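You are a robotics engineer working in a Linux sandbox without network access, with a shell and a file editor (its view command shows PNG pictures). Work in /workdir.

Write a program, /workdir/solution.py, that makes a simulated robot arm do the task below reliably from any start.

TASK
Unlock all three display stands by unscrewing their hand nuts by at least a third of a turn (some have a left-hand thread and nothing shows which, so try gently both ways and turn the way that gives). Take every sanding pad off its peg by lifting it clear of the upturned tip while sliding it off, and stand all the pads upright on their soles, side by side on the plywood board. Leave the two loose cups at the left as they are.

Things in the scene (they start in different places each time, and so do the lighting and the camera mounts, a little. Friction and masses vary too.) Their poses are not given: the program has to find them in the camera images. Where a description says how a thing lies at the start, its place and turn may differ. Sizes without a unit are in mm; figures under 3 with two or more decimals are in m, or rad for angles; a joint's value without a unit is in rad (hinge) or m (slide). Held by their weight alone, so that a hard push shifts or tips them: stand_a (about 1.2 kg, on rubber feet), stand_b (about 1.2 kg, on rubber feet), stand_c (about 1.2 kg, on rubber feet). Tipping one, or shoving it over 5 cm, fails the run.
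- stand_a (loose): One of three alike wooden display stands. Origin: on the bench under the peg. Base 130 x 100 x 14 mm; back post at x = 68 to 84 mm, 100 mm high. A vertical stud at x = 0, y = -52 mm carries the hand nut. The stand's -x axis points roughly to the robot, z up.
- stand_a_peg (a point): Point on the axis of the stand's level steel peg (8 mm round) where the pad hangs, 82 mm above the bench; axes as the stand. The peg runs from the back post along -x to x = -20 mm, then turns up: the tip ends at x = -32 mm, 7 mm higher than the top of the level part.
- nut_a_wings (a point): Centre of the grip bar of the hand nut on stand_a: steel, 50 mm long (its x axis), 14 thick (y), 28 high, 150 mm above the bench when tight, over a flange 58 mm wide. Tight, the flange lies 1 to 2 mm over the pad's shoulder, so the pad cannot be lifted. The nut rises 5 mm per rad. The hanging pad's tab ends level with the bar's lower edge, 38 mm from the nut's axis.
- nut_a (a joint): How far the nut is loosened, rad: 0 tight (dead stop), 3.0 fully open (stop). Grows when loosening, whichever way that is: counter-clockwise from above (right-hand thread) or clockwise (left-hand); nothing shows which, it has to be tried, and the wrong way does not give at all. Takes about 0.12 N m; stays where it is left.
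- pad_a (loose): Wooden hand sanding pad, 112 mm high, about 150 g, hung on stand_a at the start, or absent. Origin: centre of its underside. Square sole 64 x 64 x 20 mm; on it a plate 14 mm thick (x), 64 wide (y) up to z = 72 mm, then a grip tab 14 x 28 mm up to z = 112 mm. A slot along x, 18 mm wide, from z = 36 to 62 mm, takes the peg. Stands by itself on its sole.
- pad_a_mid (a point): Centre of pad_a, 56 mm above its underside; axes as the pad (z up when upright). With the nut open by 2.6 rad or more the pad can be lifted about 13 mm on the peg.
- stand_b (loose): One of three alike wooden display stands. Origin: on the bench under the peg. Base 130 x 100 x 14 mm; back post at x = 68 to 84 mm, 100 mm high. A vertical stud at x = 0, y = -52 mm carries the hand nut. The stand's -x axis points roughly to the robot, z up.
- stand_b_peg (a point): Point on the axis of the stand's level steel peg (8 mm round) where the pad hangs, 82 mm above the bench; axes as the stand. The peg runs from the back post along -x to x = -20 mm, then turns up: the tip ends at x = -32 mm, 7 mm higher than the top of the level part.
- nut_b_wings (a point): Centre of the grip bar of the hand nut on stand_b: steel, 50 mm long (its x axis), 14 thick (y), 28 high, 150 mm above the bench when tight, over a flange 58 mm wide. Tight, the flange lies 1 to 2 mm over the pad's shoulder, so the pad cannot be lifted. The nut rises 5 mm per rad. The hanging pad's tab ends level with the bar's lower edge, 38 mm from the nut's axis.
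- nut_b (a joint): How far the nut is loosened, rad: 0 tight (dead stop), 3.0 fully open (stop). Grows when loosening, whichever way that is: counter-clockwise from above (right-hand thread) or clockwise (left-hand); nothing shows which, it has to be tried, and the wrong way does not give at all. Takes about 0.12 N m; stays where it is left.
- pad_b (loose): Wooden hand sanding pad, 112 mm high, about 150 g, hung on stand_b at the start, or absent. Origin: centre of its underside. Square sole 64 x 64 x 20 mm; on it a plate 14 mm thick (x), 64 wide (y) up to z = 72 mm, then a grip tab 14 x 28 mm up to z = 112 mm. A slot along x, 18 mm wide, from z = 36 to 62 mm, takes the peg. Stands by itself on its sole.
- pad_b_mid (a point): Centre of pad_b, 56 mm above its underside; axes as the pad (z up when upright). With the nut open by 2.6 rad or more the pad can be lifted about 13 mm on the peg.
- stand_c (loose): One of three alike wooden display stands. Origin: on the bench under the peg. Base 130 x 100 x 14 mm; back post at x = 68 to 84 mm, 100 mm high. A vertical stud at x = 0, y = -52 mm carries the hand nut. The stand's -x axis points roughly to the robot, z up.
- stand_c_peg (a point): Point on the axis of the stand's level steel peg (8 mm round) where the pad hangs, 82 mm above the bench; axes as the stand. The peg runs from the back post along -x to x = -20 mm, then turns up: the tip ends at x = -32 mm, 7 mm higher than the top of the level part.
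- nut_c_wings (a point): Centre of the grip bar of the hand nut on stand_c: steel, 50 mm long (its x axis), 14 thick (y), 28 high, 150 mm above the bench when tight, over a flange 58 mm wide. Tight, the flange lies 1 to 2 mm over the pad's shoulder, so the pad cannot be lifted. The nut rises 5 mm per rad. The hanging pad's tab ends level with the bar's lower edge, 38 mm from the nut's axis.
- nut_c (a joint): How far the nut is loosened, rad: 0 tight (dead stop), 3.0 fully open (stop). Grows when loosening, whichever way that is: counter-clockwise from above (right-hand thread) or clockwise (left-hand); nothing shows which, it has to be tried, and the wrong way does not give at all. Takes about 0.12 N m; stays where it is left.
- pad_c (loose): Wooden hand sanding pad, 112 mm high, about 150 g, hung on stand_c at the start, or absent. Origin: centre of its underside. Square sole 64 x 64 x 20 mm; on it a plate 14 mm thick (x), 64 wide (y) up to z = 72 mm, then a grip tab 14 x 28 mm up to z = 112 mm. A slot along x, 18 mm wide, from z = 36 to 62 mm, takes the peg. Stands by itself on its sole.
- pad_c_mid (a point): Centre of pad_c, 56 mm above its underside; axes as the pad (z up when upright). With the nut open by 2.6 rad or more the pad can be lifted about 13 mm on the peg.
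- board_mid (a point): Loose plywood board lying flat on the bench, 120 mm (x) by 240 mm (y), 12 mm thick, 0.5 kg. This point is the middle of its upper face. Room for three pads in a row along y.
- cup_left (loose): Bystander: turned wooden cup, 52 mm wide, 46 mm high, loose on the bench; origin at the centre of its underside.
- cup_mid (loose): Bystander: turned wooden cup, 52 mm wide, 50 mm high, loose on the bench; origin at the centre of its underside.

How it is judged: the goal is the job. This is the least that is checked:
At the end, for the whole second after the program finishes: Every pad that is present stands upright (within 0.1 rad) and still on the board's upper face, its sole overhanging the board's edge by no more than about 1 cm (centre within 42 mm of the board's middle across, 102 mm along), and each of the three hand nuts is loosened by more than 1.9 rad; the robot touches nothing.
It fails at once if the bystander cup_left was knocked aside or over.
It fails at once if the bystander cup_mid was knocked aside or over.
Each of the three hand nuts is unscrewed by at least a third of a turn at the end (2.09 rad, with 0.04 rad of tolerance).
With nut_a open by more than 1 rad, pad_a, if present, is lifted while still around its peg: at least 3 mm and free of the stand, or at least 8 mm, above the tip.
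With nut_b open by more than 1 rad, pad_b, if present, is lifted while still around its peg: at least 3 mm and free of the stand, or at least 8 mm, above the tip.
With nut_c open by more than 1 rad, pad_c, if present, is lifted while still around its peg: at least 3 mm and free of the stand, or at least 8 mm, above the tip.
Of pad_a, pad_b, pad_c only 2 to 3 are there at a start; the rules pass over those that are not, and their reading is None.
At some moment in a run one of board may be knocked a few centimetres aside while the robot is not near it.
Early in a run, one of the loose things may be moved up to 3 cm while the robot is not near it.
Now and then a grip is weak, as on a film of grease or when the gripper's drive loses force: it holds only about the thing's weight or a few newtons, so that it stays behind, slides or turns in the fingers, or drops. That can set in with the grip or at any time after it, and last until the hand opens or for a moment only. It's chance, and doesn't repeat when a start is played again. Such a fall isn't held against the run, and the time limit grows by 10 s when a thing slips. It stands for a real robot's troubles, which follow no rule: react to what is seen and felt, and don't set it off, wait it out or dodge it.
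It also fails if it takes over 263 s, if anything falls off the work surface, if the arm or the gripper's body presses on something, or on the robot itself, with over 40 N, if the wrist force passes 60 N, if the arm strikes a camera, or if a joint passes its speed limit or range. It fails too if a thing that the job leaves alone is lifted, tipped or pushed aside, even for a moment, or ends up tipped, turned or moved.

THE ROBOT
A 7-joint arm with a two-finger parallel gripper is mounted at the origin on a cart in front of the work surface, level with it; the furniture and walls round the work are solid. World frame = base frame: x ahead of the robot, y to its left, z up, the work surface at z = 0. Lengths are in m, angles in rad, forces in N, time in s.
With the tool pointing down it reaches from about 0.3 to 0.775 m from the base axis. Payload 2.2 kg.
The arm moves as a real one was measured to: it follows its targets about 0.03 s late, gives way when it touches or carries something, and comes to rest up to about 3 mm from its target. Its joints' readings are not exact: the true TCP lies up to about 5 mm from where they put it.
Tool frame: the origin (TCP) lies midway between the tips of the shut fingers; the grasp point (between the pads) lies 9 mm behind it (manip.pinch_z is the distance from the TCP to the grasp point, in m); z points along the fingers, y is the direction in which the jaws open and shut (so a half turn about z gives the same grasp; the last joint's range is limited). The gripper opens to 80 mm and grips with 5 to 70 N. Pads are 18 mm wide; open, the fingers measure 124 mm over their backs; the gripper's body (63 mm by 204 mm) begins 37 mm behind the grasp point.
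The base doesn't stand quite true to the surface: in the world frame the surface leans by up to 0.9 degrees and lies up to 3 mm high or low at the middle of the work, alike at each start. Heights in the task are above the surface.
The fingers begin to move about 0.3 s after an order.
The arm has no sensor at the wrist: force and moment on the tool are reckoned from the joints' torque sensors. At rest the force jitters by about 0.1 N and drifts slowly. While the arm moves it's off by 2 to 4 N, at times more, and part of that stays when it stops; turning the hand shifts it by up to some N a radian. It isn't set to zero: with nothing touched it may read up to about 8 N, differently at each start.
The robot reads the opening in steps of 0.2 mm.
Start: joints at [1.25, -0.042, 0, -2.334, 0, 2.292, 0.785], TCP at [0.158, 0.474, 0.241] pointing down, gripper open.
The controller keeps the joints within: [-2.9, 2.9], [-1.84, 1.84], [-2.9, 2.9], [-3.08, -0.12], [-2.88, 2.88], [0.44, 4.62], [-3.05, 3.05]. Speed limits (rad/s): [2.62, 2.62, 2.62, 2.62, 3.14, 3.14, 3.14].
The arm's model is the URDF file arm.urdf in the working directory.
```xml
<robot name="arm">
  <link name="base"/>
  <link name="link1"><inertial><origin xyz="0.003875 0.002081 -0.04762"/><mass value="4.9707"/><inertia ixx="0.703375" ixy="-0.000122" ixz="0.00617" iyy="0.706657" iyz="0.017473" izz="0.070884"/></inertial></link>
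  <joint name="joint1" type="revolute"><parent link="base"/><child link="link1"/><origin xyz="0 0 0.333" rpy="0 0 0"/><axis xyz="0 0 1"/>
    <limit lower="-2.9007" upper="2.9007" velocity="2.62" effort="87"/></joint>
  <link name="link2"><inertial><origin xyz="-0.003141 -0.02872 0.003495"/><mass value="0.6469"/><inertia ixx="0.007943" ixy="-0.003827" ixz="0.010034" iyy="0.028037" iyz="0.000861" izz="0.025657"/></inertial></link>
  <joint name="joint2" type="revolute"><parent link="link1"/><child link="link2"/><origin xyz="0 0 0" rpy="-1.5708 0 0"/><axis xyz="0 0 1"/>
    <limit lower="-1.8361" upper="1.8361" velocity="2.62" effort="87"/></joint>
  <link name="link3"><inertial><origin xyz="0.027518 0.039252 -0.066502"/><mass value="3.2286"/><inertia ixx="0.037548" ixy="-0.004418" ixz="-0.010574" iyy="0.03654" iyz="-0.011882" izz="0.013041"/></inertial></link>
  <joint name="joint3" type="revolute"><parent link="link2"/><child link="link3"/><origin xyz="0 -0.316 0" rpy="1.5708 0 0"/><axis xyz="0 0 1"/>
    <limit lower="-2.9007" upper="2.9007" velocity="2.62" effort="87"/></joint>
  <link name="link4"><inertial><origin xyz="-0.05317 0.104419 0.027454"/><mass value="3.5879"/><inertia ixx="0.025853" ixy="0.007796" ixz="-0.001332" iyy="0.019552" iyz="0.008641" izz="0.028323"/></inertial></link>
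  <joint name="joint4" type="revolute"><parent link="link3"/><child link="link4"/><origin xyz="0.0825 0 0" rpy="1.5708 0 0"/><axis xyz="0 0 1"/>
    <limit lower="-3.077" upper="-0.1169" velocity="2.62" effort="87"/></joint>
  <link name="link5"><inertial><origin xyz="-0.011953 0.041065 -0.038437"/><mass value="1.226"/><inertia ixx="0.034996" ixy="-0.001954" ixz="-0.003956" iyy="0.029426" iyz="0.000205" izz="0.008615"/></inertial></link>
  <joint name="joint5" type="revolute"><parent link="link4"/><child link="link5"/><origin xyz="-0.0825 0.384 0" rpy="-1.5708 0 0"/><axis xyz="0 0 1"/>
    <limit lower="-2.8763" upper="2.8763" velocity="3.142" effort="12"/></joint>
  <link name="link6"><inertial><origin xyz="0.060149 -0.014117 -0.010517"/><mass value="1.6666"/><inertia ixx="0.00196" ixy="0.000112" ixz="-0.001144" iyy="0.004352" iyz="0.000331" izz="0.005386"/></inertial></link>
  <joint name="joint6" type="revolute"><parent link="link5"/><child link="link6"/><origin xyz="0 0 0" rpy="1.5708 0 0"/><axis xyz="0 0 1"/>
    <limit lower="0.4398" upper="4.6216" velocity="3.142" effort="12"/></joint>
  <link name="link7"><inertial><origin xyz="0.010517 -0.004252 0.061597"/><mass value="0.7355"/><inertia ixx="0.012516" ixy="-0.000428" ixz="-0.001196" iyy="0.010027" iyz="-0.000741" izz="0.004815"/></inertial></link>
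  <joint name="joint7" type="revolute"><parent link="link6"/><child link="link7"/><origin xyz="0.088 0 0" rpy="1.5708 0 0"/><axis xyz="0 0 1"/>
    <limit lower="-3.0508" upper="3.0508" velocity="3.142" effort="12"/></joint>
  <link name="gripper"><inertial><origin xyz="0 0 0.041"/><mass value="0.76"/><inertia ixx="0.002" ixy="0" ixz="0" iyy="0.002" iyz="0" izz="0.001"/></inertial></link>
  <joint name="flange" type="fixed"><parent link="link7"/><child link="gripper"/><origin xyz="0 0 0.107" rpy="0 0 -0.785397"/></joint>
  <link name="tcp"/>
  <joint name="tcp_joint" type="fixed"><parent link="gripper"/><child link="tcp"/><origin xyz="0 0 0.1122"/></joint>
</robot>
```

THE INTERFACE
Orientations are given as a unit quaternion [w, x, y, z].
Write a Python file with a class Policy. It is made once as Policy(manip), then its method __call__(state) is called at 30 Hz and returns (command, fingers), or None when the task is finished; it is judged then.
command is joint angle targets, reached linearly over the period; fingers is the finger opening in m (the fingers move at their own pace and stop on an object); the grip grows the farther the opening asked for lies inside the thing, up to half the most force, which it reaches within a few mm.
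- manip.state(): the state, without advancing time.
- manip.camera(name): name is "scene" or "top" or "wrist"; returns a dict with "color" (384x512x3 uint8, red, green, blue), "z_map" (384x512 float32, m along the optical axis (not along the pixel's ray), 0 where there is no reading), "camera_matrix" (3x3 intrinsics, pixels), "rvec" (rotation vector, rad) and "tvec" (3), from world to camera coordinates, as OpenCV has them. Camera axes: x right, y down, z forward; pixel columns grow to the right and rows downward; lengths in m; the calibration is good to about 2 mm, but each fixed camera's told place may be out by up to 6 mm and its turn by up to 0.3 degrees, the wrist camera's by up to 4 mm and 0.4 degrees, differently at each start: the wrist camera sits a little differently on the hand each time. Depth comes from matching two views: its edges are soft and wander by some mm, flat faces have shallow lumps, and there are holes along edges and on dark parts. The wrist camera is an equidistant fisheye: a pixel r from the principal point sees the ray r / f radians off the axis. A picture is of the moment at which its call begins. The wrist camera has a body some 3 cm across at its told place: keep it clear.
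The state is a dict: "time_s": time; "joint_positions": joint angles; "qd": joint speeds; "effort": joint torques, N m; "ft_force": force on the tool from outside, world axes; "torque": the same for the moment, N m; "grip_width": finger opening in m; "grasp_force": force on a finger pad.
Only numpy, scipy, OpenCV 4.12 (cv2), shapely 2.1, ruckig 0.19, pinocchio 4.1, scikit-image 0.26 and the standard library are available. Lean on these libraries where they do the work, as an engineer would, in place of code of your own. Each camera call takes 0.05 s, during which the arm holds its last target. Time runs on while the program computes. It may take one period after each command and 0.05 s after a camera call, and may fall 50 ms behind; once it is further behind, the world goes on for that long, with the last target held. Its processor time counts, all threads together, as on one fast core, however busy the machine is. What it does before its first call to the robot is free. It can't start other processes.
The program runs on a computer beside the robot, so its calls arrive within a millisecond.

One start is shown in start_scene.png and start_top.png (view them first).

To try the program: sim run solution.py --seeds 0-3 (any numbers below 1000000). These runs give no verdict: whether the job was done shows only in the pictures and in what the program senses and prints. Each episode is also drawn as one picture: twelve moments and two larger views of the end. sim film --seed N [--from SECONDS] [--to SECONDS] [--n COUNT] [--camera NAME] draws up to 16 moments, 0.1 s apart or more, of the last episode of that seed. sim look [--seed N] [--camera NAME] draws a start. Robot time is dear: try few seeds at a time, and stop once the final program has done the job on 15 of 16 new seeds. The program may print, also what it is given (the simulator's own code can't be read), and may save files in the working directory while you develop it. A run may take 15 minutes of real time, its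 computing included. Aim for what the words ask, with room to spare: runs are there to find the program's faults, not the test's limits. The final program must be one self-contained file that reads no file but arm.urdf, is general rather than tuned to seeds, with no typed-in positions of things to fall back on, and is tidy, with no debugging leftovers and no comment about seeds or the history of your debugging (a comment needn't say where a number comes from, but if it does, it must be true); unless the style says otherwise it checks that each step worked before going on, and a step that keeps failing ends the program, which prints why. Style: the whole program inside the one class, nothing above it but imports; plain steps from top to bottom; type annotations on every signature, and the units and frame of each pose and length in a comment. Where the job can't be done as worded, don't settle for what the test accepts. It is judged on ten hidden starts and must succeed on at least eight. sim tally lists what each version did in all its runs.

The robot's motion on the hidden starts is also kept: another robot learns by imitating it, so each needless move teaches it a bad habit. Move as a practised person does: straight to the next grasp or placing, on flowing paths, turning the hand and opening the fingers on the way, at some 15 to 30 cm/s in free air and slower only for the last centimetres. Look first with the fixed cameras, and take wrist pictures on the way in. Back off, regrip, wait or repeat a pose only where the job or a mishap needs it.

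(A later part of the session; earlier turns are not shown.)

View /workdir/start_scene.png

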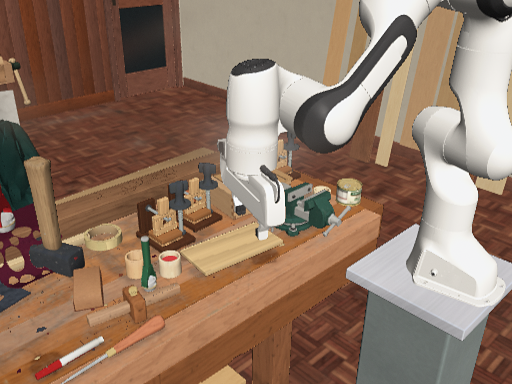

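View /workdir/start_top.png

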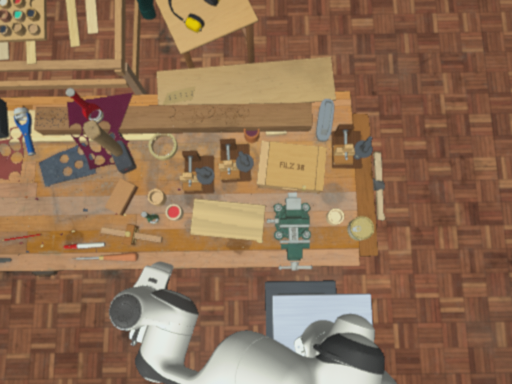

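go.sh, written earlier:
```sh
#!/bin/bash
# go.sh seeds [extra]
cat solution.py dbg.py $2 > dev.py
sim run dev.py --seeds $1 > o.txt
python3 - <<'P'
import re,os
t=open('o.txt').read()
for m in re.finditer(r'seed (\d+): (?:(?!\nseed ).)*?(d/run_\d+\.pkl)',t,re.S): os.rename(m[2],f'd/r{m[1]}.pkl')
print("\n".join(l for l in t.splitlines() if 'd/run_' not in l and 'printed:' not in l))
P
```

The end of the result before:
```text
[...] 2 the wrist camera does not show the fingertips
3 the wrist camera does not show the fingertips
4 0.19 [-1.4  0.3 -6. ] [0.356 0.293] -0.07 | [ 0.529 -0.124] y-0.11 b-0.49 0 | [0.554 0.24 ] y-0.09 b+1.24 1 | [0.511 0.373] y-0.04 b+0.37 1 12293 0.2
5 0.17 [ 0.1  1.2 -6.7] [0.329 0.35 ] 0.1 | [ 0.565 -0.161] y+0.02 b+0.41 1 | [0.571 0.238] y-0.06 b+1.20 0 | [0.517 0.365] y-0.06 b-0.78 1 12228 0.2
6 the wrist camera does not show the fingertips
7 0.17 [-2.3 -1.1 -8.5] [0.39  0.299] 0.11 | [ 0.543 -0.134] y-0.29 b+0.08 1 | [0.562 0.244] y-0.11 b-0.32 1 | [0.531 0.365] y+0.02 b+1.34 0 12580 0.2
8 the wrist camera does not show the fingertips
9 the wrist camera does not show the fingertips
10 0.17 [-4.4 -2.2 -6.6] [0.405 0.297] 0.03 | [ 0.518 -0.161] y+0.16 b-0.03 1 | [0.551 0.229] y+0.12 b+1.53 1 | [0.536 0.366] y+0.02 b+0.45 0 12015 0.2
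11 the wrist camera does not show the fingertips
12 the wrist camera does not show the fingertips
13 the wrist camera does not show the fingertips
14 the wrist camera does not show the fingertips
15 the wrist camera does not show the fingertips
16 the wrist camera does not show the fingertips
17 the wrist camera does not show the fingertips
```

```bash
cd /workdir; cat > ed.py <<'E'
def rep(a,b,f='solution.py'):
    s=open(f).read();assert s.count(a)==1,(s.count(a),a);open(f,'w').write(s.replace(a,b))
def fn(name,new,f='solution.py'):
    import re
    s=open(f).read();i=s.index(f'    def {name}(');m=re.search(r'\n\n    (def |@|# ---)',s[i:]);j=i+m.start() if m else len(s)
    open(f,'w').write(s[:i]+new.strip('\n')+s[j:])
E
python3 - <<'E'
from ed import *
fn('_calibrate_wrist_camera','''
    def _calibrate_wrist_camera(self) -> None:
        """Finds how the camera sits on the hand from where it sees the fingers' 18 mm pads."""
        def commonest(values: np.ndarray) -> float:
            if len(values) < 20:
                raise RuntimeError("the wrist camera does not show the fingertips")
            close = np.abs(values - values[:, None]) < 0.0008
            return values[close[close.sum(axis=1).argmax()]].mean()

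        points = self._apply(self._tool().inverse(), self._cloud("wrist", with_hand=True))
        shifts = []
        for side in (1, -1):
            corner = np.array([0.0088, side * self.state["grip_width"] / 2, -0.018])  # tool frame
            x, y, z = points[np.all(np.abs(points - corner + [0.008, 0, -0.008]) < 0.016, axis=1)].T
            flank = commonest(x)
            face = commonest(y[x < flank - 0.002])
            ledge = commonest(z[(x < flank - 0.002) & (np.abs(side * (y - face) - 0.004) < 0.002)])
            shifts.append([flank, face, ledge] - corner)
        self.camera_shift = np.mean(shifts, axis=0)
''')
rep('''        self.clutter = self._thin(raised[(raised[:, 0] > 0.27) | (raised[:, 2] < 0.2)], 0.006)''',
'''        arm = shapely.LineString([(0, 0), self.goal[:2]]).buffer(0.17)
        self.clutter = self._thin(raised[~shapely.contains_xy(arm, raised[:, :2])], 0.006)''')
E
python3 off.py
```

```text
0 0.18 [-3.6  1.5 -1.9] [0.4   0.299] 0.14 | [ 0.515 -0.133] y-0.23 b+0.09 1 | [0.567 0.237] y-0.09 b-0.47 1 | [0.568 0.371] y+0.02 b+1.38 1 11603 0.04
1 0.12 [-3.5 -2.6 -0.9] [0.37  0.313] -0.04 | [ 0.504 -0.13 ] y-0.34 b+1.12 1 | [0.554 0.251] y-0.04 b-0.37 0 | [0.534 0.374] y+0.04 b+0.64 1 11507 0.07
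2 0.15 [-5.3  0.5  0.4] [0.322 0.35 ] 0.03 | [ 0.52  -0.157] y+0.26 b-0.24 1 | [0.544 0.235] y-0.07 b+0.25 1 | [0.551 0.371] y-0.10 b+1.24 1 11757 0.04
3 0.14 [-1.6  0.5 -1.8] [0.356 0.299] 0.04 | [ 0.528 -0.153] y-0.15 b+0.96 0 | [0.531 0.23 ] y-0.01 b-0.29 1 | [0.522 0.358] y+0.11 b+0.46 1 11702 0.05
4 0.14 [-1.6  0.3  3. ] [0.356 0.293] -0.07 | [ 0.529 -0.124] y-0.11 b-0.49 0 | [0.554 0.24 ] y-0.09 b+1.24 1 | [0.511 0.373] y-0.04 b+0.37 1 11485 0.05
5 0.14 [-0.   1.2  2.2] [0.329 0.35 ] 0.1 | [ 0.565 -0.161] y+0.02 b+0.41 1 | [0.571 0.238] y-0.06 b+1.20 0 | [0.517 0.365] y-0.06 b-0.78 1 11742 0.04
6 0.14 [-2.2  1.5 -2.6] [0.4   0.295] 0.08 | [ 0.612 -0.161] y+0.09 b+0.41 1 | [0.561 0.237] y+0.01 b+0.96 0 | [0.569 0.37 ] y+0.04 b-0.33 1 11789 0.05
7 0.14 [-2.3 -1.1 -0.6] [0.39  0.299] 0.11 | [ 0.543 -0.134] y-0.29 b+0.08 1 | [0.562 0.244] y-0.11 b-0.32 1 | [0.531 0.365] y+0.02 b+1.34 0 11697 0.04
8 0.12 [-3.2 -1.4 -0.8] [0.317 0.361] -0.02 | [ 0.528 -0.141] y+0.01 b+1.30 1 | [0.462 0.263] y-0.06 b+0.49 1 | [0.462 0.405] y-0.12 b-0.64 1 11820 0.06
9 0.12 [-2.1  1.9 -1.3] [0.357 0.317] -0.06 | [ 0.592 -0.144] y-0.01 b-0.49 1 | [0.553 0.236] y+0.08 b+1.41 0 | [0.548 0.372] y-0.01 b+0.63 1 11336 0.11
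10 0.12 [-4.5 -2.3  1.7] [0.405 0.297] 0.03 | [ 0.518 -0.161] y+0.16 b-0.03 1 | [0.551 0.229] y+0.12 b+1.53 1 | [0.536 0.366] y+0.02 b+0.45 0 11468 0.04
11 0.13 [-5.3  1.   0.9] [0.329 0.305] 0.08 | [ 0.601 -0.136] y-0.04 b+1.21 1 | [0.523 0.235] y-0.08 b+0.45 1 | [0.549 0.366] y-0.09 b-0.56 1 11706 0.04
12 0.13 [-0.4  0.  -2.8] [0.402 0.308] 0.0 | [ 0.575 -0.14 ] y-0.09 b+0.42 1 | [0.551 0.245] y+0.04 b-0.39 1 | [0.561 0.37 ] y+0.07 b+1.36 1 11541 0.04
13 0.13 [-2.   2.1 -2.1] [0.352 0.313] -0.12 | [ 0.537 -0.142] y+0.01 b+1.45 1 | [0.575 0.24 ] y-0.01 b-0.32 1 | [0.568 0.372] y-0.08 b+0.29 1 11355 0.05
14 0.15 [-3.5  1.2 -1.3] [0.365 0.283] -0.01 | [ 0.506 -0.135] y-0.20 b+1.12 1 | [0.566 0.247] y-0.12 b+0.41 1 | [0.524 0.378] y+0.20 b-0.04 1 11849 0.04
15 0.14 [-1.2 -3.2 -2.5] [0.402 0.31 ] 0.0 | [ 0.51  -0.147] y+0.05 b+1.13 1 | [0.567 0.241] y-0.02 b+0.49 1 | [0.559 0.372] y-0.15 b-0.49 1 11995 0.05
16 0.12 [-4.1 -0.5 -2.2] [0.317 0.293] 0.0 | [ 0.496 -0.147] y-0.24 b+0.29 1 | [0.557 0.233] y+0.02 b-0.25 0 | [0.545 0.354] y+0.08 b+1.43 1 11926 0.05
17 0.14 [ 0.5 -0.5 -2.6] [0.331 0.316] -0.1 | [ 0.589 -0.134] y-0.10 b+1.04 1 | [0.555 0.245] y-0.09 b-0.39 1 | [0.523 0.368] y+0.01 b+0.69 0 11898 0.04
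```

```bash
cd /workdir; ./go.sh 0; python3 lg.py 0; python3 lg.py 0 3.5 12 2
```

```text
seed 0: ran (18.83 s, 0.05 s of it while the program computed)
  peaks (forces smoothed over 0.04 s; joint_speed as a share of its limit): {'wrist_N': 6.98, 'joint_speed': 0.65}
    Nut: hand turned -2.71 rad, seen open by 2.68 rad.
    Trying again at 16.5 s: the hand met resistance.
    Giving up: lost.
seed 0 drawn, picture: /workdir/pics/film_20_0.png
1 run
  0.00 board top [396.  301.4  11.9] rpy[ 0.    -0.     0.107]
  0.00 shift [-3.554   1.5654 -2.0174]
  0.00 stand [527.1 -82.2   0. ] rpy[ 0.     0.    -0.249] [ 0.5143 -0.1326  0.164 ] 0.11 True
  0.00 stand [571.  287.8   0. ] rpy[ 0.     0.    -0.061] [0.5678 0.2359 0.164 ] -0.56 True
  0.00 stand [566.3 424.2   0. ] rpy[ 0.    -0.     0.033] [0.568  0.3723 0.164 ] 1.22 True
  0.00 cpu 0.196 unscrew/move/follow
  2.97 nut [ 519.2634 -128.0496  162.4597] 0.272
  8.35 nut [ 515.922  -131.4047  175.605 ] 0.729
 10.50 stand [523.9 -80.   -1.8] rpy[ 0.     0.    -0.154] pad [ 1.2  4.6 25.2] rpy[ 0. -0.  0.]
 12.12 board top [395.3 302.   11.5] rpy[ 0.    -0.     0.112]
 12.12 cpu 0.081 deliver/unhook/shift/follow
 12.60 held change [-0.  -2.  -0.2] rpy[-0.005  0.    -0.   ] world [525.5 -78.4  36.7] rpy[-0.009 -0.001 -0.155]
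 15.85 board wrist [390.5 305.   11.1] rpy[ 0.    -0.     0.115]
 15.85 held change [ 0.  -0.6 -0. ] rpy[-0.004  0.    -0.   ] world [403.  222.5  45.4] rpy[-0.003  0.005  0.112]
3.55 [ 519. -128.  175.] yaw0.271 -0.003 e [-0.1 -0.  -2. ] F [ 5.5 -1.2 -4.1] Tz-0.24 e7-0.30 w42.1 g0 unscrew/grasp/move/follow
3.62 [ 519. -128.  170.] yaw0.272 -0.002 e [-0.1 -0.1  2. ] F [ 5.6 -1.8 -2.8] Tz-0.26 e7-0.37 w42.1 g0 unscrew/grasp/move/follow
3.68 [ 519. -128.  162.] yaw0.272 -0.002 e [-0.7  0.1  6.2] F [ 5.8 -1.4 -1.6] Tz-0.28 e7-0.39 w42.1 g0 unscrew/grasp/move/follow
3.75 [ 519. -128.  154.] yaw0.272 -0.002 e [-1.4  0.3  6.4] F [ 5.8 -1.4 -3.7] Tz-0.29 e7-0.42 w42.1 g0 unscrew/grasp/move/follow
3.82 [ 519. -128.  147.] yaw0.272 -0.002 e [-1.4  0.3  2.6] F [ 7.3 -3.3 -3.7] Tz-0.36 e7-0.48 w42.1 g0 unscrew/grasp/move/follow
3.88 [ 519. -128.  144.] yaw0.272 -0.002 e [-0.9  0.2 -2.3] F [ 6.8 -3.2 -5.1] Tz-0.32 e7-0.46 w42.1 g0 unscrew/grasp/follow
3.95 [ 519. -128.  143.] yaw0.272 -0.002 e [-0.4  0.  -4.7] F [ 6.1 -2.4 -5.1] Tz-0.28 e7-0.37 w42.1 g0 unscrew/grasp/follow
4.02 [ 519. -128.  142.] yaw0.272 -0.002 e [ 0.2 -0.1 -3.3] F [ 5.9 -1.6 -3.4] Tz-0.29 e7-0.39 w42.1 g0 unscrew/grasp/follow
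4.08 [ 519. -128.  142.] yaw0.272 -0.002 e [ 0.6 -0.2 -1. ] F [ 6.3 -1.6 -2.9] Tz-0.30 e7-0.44 w42.1 g0 unscrew/grasp
4.15 [ 519. -128.  142.] yaw0.272 -0.002 e [ 0.2 -0.1 -0.1] F [ 6.3 -1.3 -2.7] Tz-0.31 e7-0.43 w40.8 g0 unscrew/grasp
4.22 [ 519. -128.  142.] yaw0.272 -0.002 e [-0.  -0.  -0.3] F [ 6.9 -1.3 -3.4] Tz-0.32 e7-0.41 w35.9 g0 unscrew/grasp
4.28 [ 519. -128.  142.] yaw0.272 -0.002 e [-0.1 -0.  -0.3] F [ 6.9 -1.6 -3.6] Tz-0.33 e7-0.46 w29.5 g0 unscrew/grasp
4.35 [ 519. -128.  142.] yaw0.272 -0.002 e [-0.1 -0.  -0.3] F [ 6.8 -1.7 -3.4] Tz-0.33 e7-0.46 w22.9 g0 unscrew/grasp
4.42 [ 519. -128.  142.] yaw0.272 -0.002 e [-0.1 -0.  -0.3] F [ 6.9 -1.5 -3.5] Tz-0.32 e7-0.46 w16.2 g0 unscrew/grasp
4.48 [ 519. -128.  142.] yaw0.272 -0.002 e [-0.1 -0.4 -0.3] F [ 7.7 -1.6 -2.7] Tz-0.29 e7-0.40 w13.8 g35 unscrew/grasp
4.55 [ 519. -128.  142.] yaw0.272 -0.002 e [-0.1 -0.3 -0.3] F [ 7.6 -2.6 -2.5] Tz-0.29 e7-0.36 w13.8 g35 unscrew/grasp
4.62 [ 519. -128.  142.] yaw0.274 -0.003 e [-0.1 -0.3 -0.3] F [ 7.3 -2.6 -2.8] Tz-0.29 e7-0.48 w13.8 g35 unscrew/turn
4.68 [ 519. -128.  143.] yaw0.287 -0.009 e [-0.1 -0.3 -0.4] F [ 7.3 -2.5 -2.7] Tz-0.48 e7-0.64 w13.8 g35 unscrew/turn
4.75 [ 519. -128.  143.] yaw0.309 -0.013 e [-0.1 -0.3 -0.5] F [ 8.1 -2.7 -4.1] Tz-0.76 e7-0.84 w13.8 g35 unscrew/turn
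4.82 [ 519. -128.  143.] yaw0.307 -0.003 e [ 0.  -0.4 -0.5] F [ 8.5 -3.  -3.9] Tz-0.57 e7-0.50 w13.8 g35 unscrew/turn
4.88 [ 519. -128.  143.] yaw0.294 +0.004 e [ 0.  -0.5 -0.5] F [ 8.4 -2.3 -4.6] Tz-0.44 e7-0.24 w13.8 g35 unscrew/turn
4.95 [ 519. -128.  143.] yaw0.272 +0.008 e [ 0.  -0.5 -0.6] F [ 8.1 -1.9 -4.1] Tz-0.17 e7-0.07 w13.8 g35 unscrew/turn
5.02 [ 519. -128.  143.] yaw0.249 +0.008 e [ 0.1 -0.6 -0.6] F [ 6.6 -2.1 -2.7] Tz-0.15 e7-0.09 w13.8 g35 unscrew/turn
5.08 [ 519. -128.  143.] yaw0.225 +0.008 e [ 0.2 -0.6 -0.6] F [ 6.5 -2.5 -1.1] Tz-0.18 e7-0.11 w13.8 g35 unscrew/turn
5.15 [ 519. -128.  143.] yaw0.202 +0.008 e [ 0.2 -0.6 -0.5] F [ 6.  -3.2 -1.4] Tz-0.16 e7-0.11 w13.8 g35 unscrew/turn
5.22 [ 519. -128.  143.] yaw0.179 +0.008 e [ 0.2 -0.7 -0.5] F [ 6.  -3.8 -0.3] Tz-0.16 e7-0.08 w13.8 g35 unscrew/turn
5.28 [ 519. -128.  143.] yaw0.155 +0.008 e [ 0.2 -0.7 -0.5] F [ 6.4 -4.  -0.9] Tz-0.18 e7-0.08 w13.8 g35 unscrew/turn
5.35 [ 519. -128.  143.] yaw0.132 +0.008 e [ 0.2 -0.7 -0.4] F [ 6.6 -3.4 -0.9] Tz-0.20 e7-0.13 w13.8 g35 unscrew/turn
5.42 [ 519. -128.  143.] yaw0.109 +0.008 e [ 0.2 -0.8 -0.4] F [ 6.5 -3.9 -0.9] Tz-0.19 e7-0.14 w13.8 g35 unscrew/turn
5.48 [ 519. -128.  143.] yaw0.085 +0.009 e [ 0.2 -0.8 -0.4] F [ 7.  -4.3 -1. ] Tz-0.21 e7-0.12 w13.8 g35 unscrew/turn
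5.55 [ 519. -128.  144.] yaw0.058 +0.009 e [ 0.2 -0.8 -0.4] F [ 7.2 -4.6 -0.8] Tz-0.23 e7-0.15 w13.8 g35 unscrew/turn
5.62 [ 519. -128.  144.] yaw0.020 +0.015 e [ 0.2 -0.9 -0.4] F [ 6.4 -4.6 -0.7] Tz-0.17 e7-0.03 w13.8 g35 unscrew/turn
5.68 [ 519. -128.  144.] yaw-0.044 +0.022 e [ 0.2 -1.  -0.4] F [ 7.1 -5.8 -1.1] Tz-0.23 e7-0.11 w13.8 g35 unscrew/turn
5.75 [ 519. -128.  144.] yaw-0.130 +0.026 e [ 0.1 -1.1 -0.5] F [ 8.2 -5.6 -0.4] Tz-0.29 e7-0.29 w13.8 g35 unscrew/turn
5.82 [ 519. -128.  145.] yaw-0.228 +0.028 e [ 0.1 -1.2 -0.5] F [ 7.  -5.4 -1.4] Tz-0.24 e7-0.34 w13.8 g35 unscrew/turn
5.88 [ 519. -128.  145.] yaw-0.328 +0.028 e [ 0.1 -1.3 -0.5] F [ 8.2 -7.3 -1. ] Tz-0.35 e7-0.48 w13.8 g35 unscrew/turn
5.95 [ 519. -128.  146.] yaw-0.428 +0.028 e [ 0.  -1.4 -0.5] F [ 7.9 -9.  -1.7] Tz-0.39 e7-0.54 w13.8 g35 unscrew/turn
6.02 [ 519. -128.  146.] yaw-0.528 +0.028 e [-0.  -1.6 -0.4] F [ 6.6 -8.2 -1.4] Tz-0.33 e7-0.50 w13.8 g35 unscrew/turn
6.08 [ 519. -128.  147.] yaw-0.628 +0.027 e [-0.1 -1.7 -0.5] F [ 6.2 -8.5 -2.4] Tz-0.32 e7-0.47 w13.8 g35 unscrew/turn
6.15 [ 519. -128.  147.] yaw-0.728 +0.027 e [-0.2 -1.8 -0.4] F [  6.4 -10.   -1.4] Tz-0.38 e7-0.50 w13.8 g35 unscrew/turn
6.22 [ 519. -128.  148.] yaw-0.828 +0.027 e [-0.2 -1.8 -0.4] F [  6.4 -12.6  -1.3] Tz-0.49 e7-0.59 w13.8 g35 unscrew/turn
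6.28 [ 519. -128.  148.] yaw-0.928 +0.027 e [-0.3 -1.9 -0.5] F [  4.6 -12.3  -2. ] Tz-0.42 e7-0.58 w13.8 g35 unscrew/turn
6.35 [ 519. -128.  149.] yaw-1.028 +0.027 e [-0.4 -2.  -0.4] F [  4.3 -12.3  -0.7] Tz-0.41 e7-0.55 w13.8 g35 unscrew/turn
6.42 [ 519. -128.  149.] yaw-1.128 +0.027 e [-0.5 -2.  -0.4] F [  2.4 -14.   -0.5] Tz-0.46 e7-0.60 w13.8 g35 unscrew/turn
6.48 [ 519. -128.  150.] yaw-1.228 +0.027 e [-0.6 -2.1 -0.4] F [  1.6 -14.    0.2] Tz-0.44 e7-0.58 w13.8 g35 unscrew/turn
6.55 [ 519. -128.  150.] yaw-1.328 +0.027 e [-0.7 -2.1 -0.4] F [  0.1 -14.7  -0.4] Tz-0.46 e7-0.59 w13.8 g35 unscrew/turn
6.62 [ 519. -128.  151.] yaw-1.428 +0.027 e [-0.8 -2.1 -0.4] F [ -0.9 -14.2  -0.1] Tz-0.43 e7-0.55 w13.8 g35 unscrew/turn
6.68 [ 519. -128.  151.] yaw-1.528 +0.027 e [-0.9 -2.2 -0.4] F [ -1.7 -13.9  -0.7] Tz-0.40 e7-0.55 w13.8 g35 unscrew/turn
6.75 [ 519. -128.  152.] yaw-1.628 +0.027 e [-1.  -2.2 -0.4] F [ -3.  -14.1  -0.4] Tz-0.41 e7-0.54 w13.8 g35 unscrew/turn
6.82 [ 519. -128.  152.] yaw-1.728 +0.027 e [-1.1 -2.2 -0.4] F [ -5.  -14.7  -1.2] Tz-0.44 e7-0.57 w13.8 g35 unscrew/turn
6.88 [ 519. -128.  153.] yaw-1.828 +0.027 e [-1.2 -2.2 -0.4] F [ -4.9 -13.6  -0.7] Tz-0.37 e7-0.51 w13.8 g35 unscrew/turn
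6.95 [ 519. -128.  153.] yaw-1.928 +0.027 e [-1.3 -2.2 -0.4] F [ -6.8 -14.7   0.5] Tz-0.44 e7-0.60 w13.8 g35 unscrew/turn
7.02 [ 519. -128.  154.] yaw-2.028 +0.027 e [-1.4 -2.1 -0.4] F [ -7.5 -14.6  -1.1] Tz-0.42 e7-0.55 w13.8 g35 unscrew/turn
7.08 [ 519. -128.  154.] yaw-2.128 +0.027 e [-1.5 -2.1 -0.4] F [ -8.3 -13.7  -0.4] Tz-0.39 e7-0.52 w13.8 g35 unscrew/turn
7.15 [ 519. -128.  155.] yaw-2.226 +0.026 e [-1.6 -2.1 -0.4] F [ -9.6 -13.2   0.7] Tz-0.38 e7-0.52 w13.8 g35 unscrew/turn
7.22 [ 519. -128.  155.] yaw-2.314 +0.021 e [-1.6 -2.  -0.4] F [ -9.3 -11.5  -0.4] Tz-0.30 e7-0.52 w13.8 g35 unscrew/turn
7.28 [ 519. -128.  156.] yaw-2.379 +0.014 e [-1.7 -1.9 -0.3] F [ -9.1 -12.6  -0.7] Tz-0.30 e7-0.49 w13.8 g35 unscrew/turn
7.35 [ 519. -128.  156.] yaw-2.418 +0.007 e [-1.7 -1.7 -0.3] F [-10.2 -13.9  -0.8] Tz-0.35 e7-0.49 w13.8 g35 unscrew/turn
7.42 [ 519. -128.  156.] yaw-2.433 +0.002 e [-1.7 -1.6 -0.3] F [-10.7 -14.3  -1. ] Tz-0.34 e7-0.35 w13.8 g35 unscrew/turn
7.48 [ 519. -128.  156.] yaw-2.436 +0.000 e [-1.7 -1.7 -0.2] F [-10.1 -14.2  -1. ] Tz-0.31 e7-0.24 w13.8 g35 unscrew/turn
7.55 [ 519. -128.  156.] yaw-2.436 +0.000 e [-1.7 -1.7 -0.2] F [-10.1 -13.9  -0.8] Tz-0.30 e7-0.20 w13.8 g35 unscrew/release
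7.62 [ 519. -128.  156.] yaw-2.436 +0.000 e [-1.7 -1.7 -0.3] F [-10.  -13.9  -0.9] Tz-0.30 e7-0.19 w13.8 g35 unscrew/release
7.68 [ 519. -128.  156.] yaw-2.436 +0.000 e [-1.7 -1.7 -0.3] F [-10.  -14.   -0.9] Tz-0.30 e7-0.18 w13.8 g35 unscrew/release
7.75 [ 519. -128.  156.] yaw-2.436 +0.000 e [-1.7 -1.7 -0.3] F [-10.  -14.   -1.1] Tz-0.30 e7-0.17 w13.8 g35 unscrew/release
7.82 [ 519. -128.  156.] yaw-2.436 +0.000 e [-1.7 -1.7 -0.3] F [ -9.9 -13.8  -0.9] Tz-0.30 e7-0.15 w13.8 g35 unscrew/release
7.88 [ 519. -128.  156.] yaw-2.436 -0.001 e [-1.1 -1.2 -0.1] F [ -4.4 -12.7  -4.2] Tz-0.46 e7-0.31 w17.2 g0 unscrew/release
7.95 [ 519. -128.  156.] yaw-2.436 -0.000 e [-0.3  0.3  0.1] F [ -4.2 -11.7  -4.4] Tz-0.45 e7-0.32 w23.1 g0 unscrew/release
8.02 [ 519. -128.  156.] yaw-2.436 -0.000 e [-0.2  0.7 -0.3] F [ -4.4 -12.1  -4.2] Tz-0.46 e7-0.31 w29.5 g0 unscrew/rise/shift/follow
8.08 [ 519. -128.  158.] yaw-2.436 -0.001 e [-0.1  0.5 -2.1] F [ -4.5 -11.9  -4.7] Tz-0.44 e7-0.37 w36.2 g0 unscrew/rise/shift/follow
8.15 [ 519. -128.  164.] yaw-2.436 -0.001 e [ 0.8  0.  -5.9] F [ -4.5 -11.9  -5.5] Tz-0.45 e7-0.40 w40.6 g0 unscrew/rise/shift/follow
8.22 [ 519. -128.  173.] yaw-2.436 -0.001 e [ 1.5 -0.1 -9.2] F [ -5.3 -11.8  -5.7] Tz-0.49 e7-0.38 w41.6 g0 unscrew/rise/shift/follow
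8.28 [ 519. -128.  184.] yaw-2.436 -0.001 e [ 1.9 -0.2 -9.1] F [ -5.7 -11.6  -4.3] Tz-0.52 e7-0.44 w41.8 g0 unscrew/rise/shift/follow
8.35 [ 519. -128.  195.] yaw-2.436 -0.001 e [ 1.8 -0.1 -6. ] F [ -5.5 -12.8  -2.8] Tz-0.53 e7-0.43 w42.1 g0 unscrew/rise/shift/follow
8.47 [ 519. -128.  205.] yaw-2.434 -0.003 e [ 0.1  0.3 -0.1] F [ -6.  -11.7  -2.6] Tz-0.50 e7-0.57 w42.1 g0 deliver/unhook/move/follow
8.53 [ 519. -128.  212.] yaw-2.420 -0.009 e [ 0.1  0.  -3.3] F [ -5.3 -11.1  -4.2] Tz-0.48 e7-0.72 w42.1 g0 deliver/unhook/move/follow
8.60 [ 519. -127.  214.] yaw-2.383 -0.016 e [ 0.8 -0.4 -2.4] F [ -4.9 -12.5  -4. ] Tz-0.54 e7-0.71 w42.1 g0 deliver/unhook/move/follow
8.67 [ 520. -127.  214.] yaw-2.320 -0.023 e [ 1.  -0.4  0.1] F [ -5.7 -12.3  -3.1] Tz-0.59 e7-0.68 w42.1 g0 deliver/unhook/move/follow
8.73 [ 520. -125.  214.] yaw-2.230 -0.029 e [ 0.8 -0.2  1. ] F [ -3.5 -12.3  -3.4] Tz-0.55 e7-0.57 w42.1 g0 deliver/unhook/move/follow
8.80 [ 520. -124.  213.] yaw-2.115 -0.034 e [-0.  -0.1  0.5] F [ -3.2 -12.7  -3.9] Tz-0.56 e7-0.48 w42.1 g0 deliver/unhook/move/follow
8.87 [ 520. -122.  213.] yaw-1.986 -0.036 e [-0.5 -0.3  0.3] F [ -3.  -12.8  -3.5] Tz-0.57 e7-0.38 w42.1 g0 deliver/unhook/move/follow
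8.93 [ 521. -120.  212.] yaw-1.853 -0.036 e [-0.5 -0.3  0.3] F [ -2.3 -13.9  -3.3] Tz-0.64 e7-0.37 w42.1 g0 deliver/unhook/move/follow
9.00 [ 521. -119.  211.] yaw-1.719 -0.036 e [-0.7 -0.5  0.2] F [ -1.7 -14.8  -2.7] Tz-0.68 e7-0.41 w42.1 g0 deliver/unhook/move/follow
9.07 [ 522. -117.  211.] yaw-1.586 -0.036 e [-0.9 -0.7 -0. ] F [ -1.2 -15.7  -3.4] Tz-0.73 e7-0.44 w42.1 g0 deliver/unhook/move/follow
9.13 [ 522. -115.  210.] yaw-1.453 -0.036 e [-1.  -0.7 -0.4] F [  0.6 -13.7  -3.6] Tz-0.65 e7-0.38 w42.1 g0 deliver/unhook/move/follow
9.20 [ 522. -113.  209.] yaw-1.319 -0.036 e [-1.1 -0.6 -0.6] F [  2.4 -14.   -2.6] Tz-0.67 e7-0.41 w42.1 g0 deliver/unhook/move/follow
9.27 [ 523. -112.  209.] yaw-1.186 -0.036 e [-1.1 -0.4 -0.6] F [  2.9 -12.4  -1.6] Tz-0.61 e7-0.34 w42.1 g0 deliver/unhook/move/follow
9.33 [ 523. -110.  208.] yaw-1.053 -0.036 e [-1.  -0.4 -0.4] F [  4.9 -11.7  -3.1] Tz-0.60 e7-0.32 w42.1 g0 deliver/unhook/move/follow
9.40 [ 523. -108.  207.] yaw-0.920 -0.036 e [-1.  -0.4 -0.4] F [  4.9 -11.9  -4.5] Tz-0.60 e7-0.36 w42.1 g0 deliver/unhook/move/follow
9.47 [ 524. -106.  207.] yaw-0.786 -0.037 e [-1.1 -0.1 -0.4] F [  6.2 -11.9  -4.5] Tz-0.62 e7-0.39 w42.1 g0 deliver/unhook/move/follow
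9.53 [ 524. -105.  206.] yaw-0.653 -0.037 e [-1.   0.2 -0.5] F [  7.4 -10.8  -4.3] Tz-0.61 e7-0.36 w42.1 g0 deliver/unhook/move/follow
9.60 [ 524. -103.  205.] yaw-0.520 -0.036 e [-1.   0.1 -0.5] F [  6.2 -10.1  -3.4] Tz-0.52 e7-0.33 w42.1 g0 deliver/unhook/move/follow
9.67 [ 525. -101.  205.] yaw-0.386 -0.036 e [-0.9  0.1 -0.5] F [  6.1 -10.2  -2.9] Tz-0.50 e7-0.30 w42.1 g0 deliver/unhook/move/follow
9.73 [ 525. -100.  204.] yaw-0.253 -0.036 e [-0.9  0.1 -0.5] F [ 8.  -8.3 -4.1] Tz-0.49 e7-0.28 w42.1 g0 deliver/unhook/move/follow
9.80 [525. -98. 203.] yaw-0.120 -0.036 e [-0.9  0.1 -0.4] F [ 8.  -6.9 -3.4] Tz-0.44 e7-0.24 w42.1 g0 deliver/unhook/move/follow
9.87 [526. -96. 203.] yaw0.013 -0.036 e [-0.8  0.1 -0.4] F [ 7.5 -5.1 -3.6] Tz-0.38 e7-0.17 w42.1 g0 deliver/unhook/move/follow
9.93 [526. -94. 202.] yaw0.147 -0.036 e [-0.7  0.1 -0.4] F [ 6.5 -5.  -2.1] Tz-0.31 e7-0.12 w42.1 g0 deliver/unhook/move/follow
10.00 [526. -93. 201.] yaw0.280 -0.036 e [-0.7  0.1 -0.4] F [ 6.  -4.6 -4.1] Tz-0.24 e7-0.06 w42.1 g0 deliver/unhook/move/follow
10.07 [527. -91. 201.] yaw0.413 -0.036 e [-0.9  0.2 -0.2] F [ 6.5 -1.8 -4. ] Tz-0.27 e7-0.08 w42.1 g0 deliver/unhook/move/follow
10.13 [527. -89. 200.] yaw0.547 -0.036 e [-0.7  0.2  0.2] F [ 7.7  0.  -3.6] Tz-0.32 e7-0.13 w42.1 g0 deliver/unhook/move/follow
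10.20 [528. -87. 199.] yaw0.680 -0.036 e [-0.1  0.1  0.6] F [ 5.1 -0.9 -4.7] Tz-0.17 e7+0.00 w42.1 g0 deliver/unhook/move/follow
10.27 [528. -86. 199.] yaw0.813 -0.036 e [0.3 0.1 0.5] F [ 4.9 -1.1 -4.3] Tz-0.12 e7+0.03 w42.1 g0 deliver/unhook/move/follow
10.33 [528. -84. 198.] yaw0.945 -0.035 e [ 0.5  0.1 -0.1] F [ 4.   0.8 -3.6] Tz-0.15 e7+0.09 w42.1 g0 deliver/unhook/move/follow
10.40 [529. -82. 198.] yaw1.068 -0.031 e [ 0.9  0.2 -0.9] F [ 2.9  2.3 -4.1] Tz-0.14 e7+0.10 w42.1 g0 deliver/unhook/move/follow
10.47 [529. -81. 197.] yaw1.170 -0.024 e [ 1.1  0.5 -1.2] F [ 2.8  3.2 -4.9] Tz-0.14 e7+0.10 w42.1 g0 deliver/unhook/move/follow
10.58 [529. -80. 197.] yaw1.245 -0.022 e [ 0.5  0.4 -1.1] F [ 0.6  2.2 -4.4] Tz-0.31 e7-1.14 w42.1 g0 deliver/unhook/grasp/line_up/move/follow
10.65 [529. -79. 195.] yaw1.295 -0.013 e [ 0.4 -0.7  0.2] F [ 1.2  1.5 -3.4] Tz-0.04 e7+0.23 w42.1 g0 deliver/unhook/grasp/line_up/move/follow
10.72 [529. -78. 192.] yaw1.325 -0.008 e [ 0.7 -0.7  2.7] F [ 1.   1.6 -1.9] Tz-0.08 e7-0.07 w42.1 g0 deliver/unhook/grasp/line_up/move/follow
10.78 [529. -77. 185.] yaw1.346 -0.007 e [-0.1 -0.5  5.9] F [ 0.   2.2 -1.4] Tz-0.12 e7-0.14 w42.1 g0 deliver/unhook/grasp/line_up/move/follow
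10.85 [528. -75. 175.] yaw1.365 -0.007 e [-0.8 -0.3  6.9] F [-0.3  2.8 -1.5] Tz-0.14 e7-0.20 w42.1 g0 deliver/unhook/grasp/line_up/move/follow
10.92 [528. -73. 166.] yaw1.384 -0.007 e [-1.  -0.1  5. ] F [ 0.1  2.9 -4.3] Tz-0.14 e7-0.24 w42.1 g0 deliver/unhook/grasp/line_up/move/follow
10.98 [527. -72. 158.] yaw1.401 -0.006 e [-0.7  0.1  1.5] F [ 0.5  2.3 -6.2] Tz-0.10 e7-0.18 w42.1 g0 deliver/unhook/grasp/line_up/move/follow
11.05 [527. -71. 152.] yaw1.412 -0.004 e [-0.4  0.3 -1.6] F [ 0.2  2.2 -6.5] Tz-0.07 e7-0.17 w42.1 g0 deliver/unhook/grasp/move/follow
11.12 [527. -70. 148.] yaw1.416 -0.003 e [-0.1  0.5 -1.7] F [-1.1  1.7 -6.4] Tz-0.05 e7-0.17 w42.1 g0 deliver/unhook/grasp/move/follow
11.18 [527. -71. 143.] yaw1.416 -0.003 e [-0.1  0.6  2.3] F [-0.8  1.7 -4.8] Tz-0.06 e7-0.21 w42.1 g0 deliver/unhook/grasp/move/follow
11.25 [526. -72. 135.] yaw1.416 -0.002 e [-0.5  0.6  6.3] F [-1.4  1.5 -3.5] Tz-0.07 e7-0.15 w42.1 g0 deliver/unhook/grasp/move/follow
11.32 [526. -72. 127.] yaw1.416 -0.001 e [-1.   0.6  6.5] F [-1.2  1.4 -4.3] Tz-0.06 e7+0.12 w42.1 g0 deliver/unhook/grasp/move/follow
11.38 [526. -73. 121.] yaw1.416 +0.000 e [-1.1  0.6  2.7] F [-1.8  2.6 -4.6] Tz-0.12 e7+0.07 w42.1 g0 deliver/unhook/grasp/move/follow
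11.45 [526. -73. 117.] yaw1.416 +0.000 e [-0.9  0.5 -2.1] F [-0.4  2.2 -6.8] Tz-0.10 e7+0.00 w42.1 g0 deliver/unhook/grasp/follow
11.52 [526. -74. 116.] yaw1.416 +0.000 e [-0.5  0.2 -4.5] F [-0.5  2.3 -6.9] Tz-0.11 e7+0.02 w42.1 g0 deliver/unhook/grasp/follow
11.58 [526. -74. 116.] yaw1.416 -0.000 e [ 0.2 -0.1 -3.1] F [-0.1  2.5 -5.6] Tz-0.12 e7-0.01 w42.1 g0 deliver/unhook/grasp/follow
11.65 [526. -74. 116.] yaw1.416 -0.001 e [ 0.7 -0.3 -0.8] F [-0.4  2.5 -3.9] Tz-0.10 e7-0.06 w42.1 g0 deliver/unhook/grasp
11.72 [526. -74. 116.] yaw1.416 -0.001 e [ 0.4 -0.4  0. ] F [-0.1  2.4 -4.3] Tz-0.11 e7-0.08 w40.8 g0 deliver/unhook/grasp
11.78 [526. -74. 116.] yaw1.416 -0.001 e [ 0.2 -0.4 -0.1] F [ 0.2  2.3 -4.9] Tz-0.10 e7-0.03 w35.9 g0 deliver/unhook/grasp
11.85 [526. -74. 116.] yaw1.416 -0.001 e [ 0.1 -0.4 -0.2] F [-0.   2.3 -4.7] Tz-0.10 e7-0.05 w29.5 g0 deliver/unhook/grasp
11.92 [526. -74. 116.] yaw1.416 -0.001 e [ 0.1 -0.4 -0.2] F [ 0.2  2.3 -4.8] Tz-0.11 e7-0.04 w22.9 g0 deliver/unhook/grasp
11.98 [526. -74. 116.] yaw1.416 -0.001 e [ 0.1 -0.4 -0.2] F [ 0.3  2.3 -4.8] Tz-0.10 e7-0.09 w16.2 g0 deliver/unhook/grasp
```

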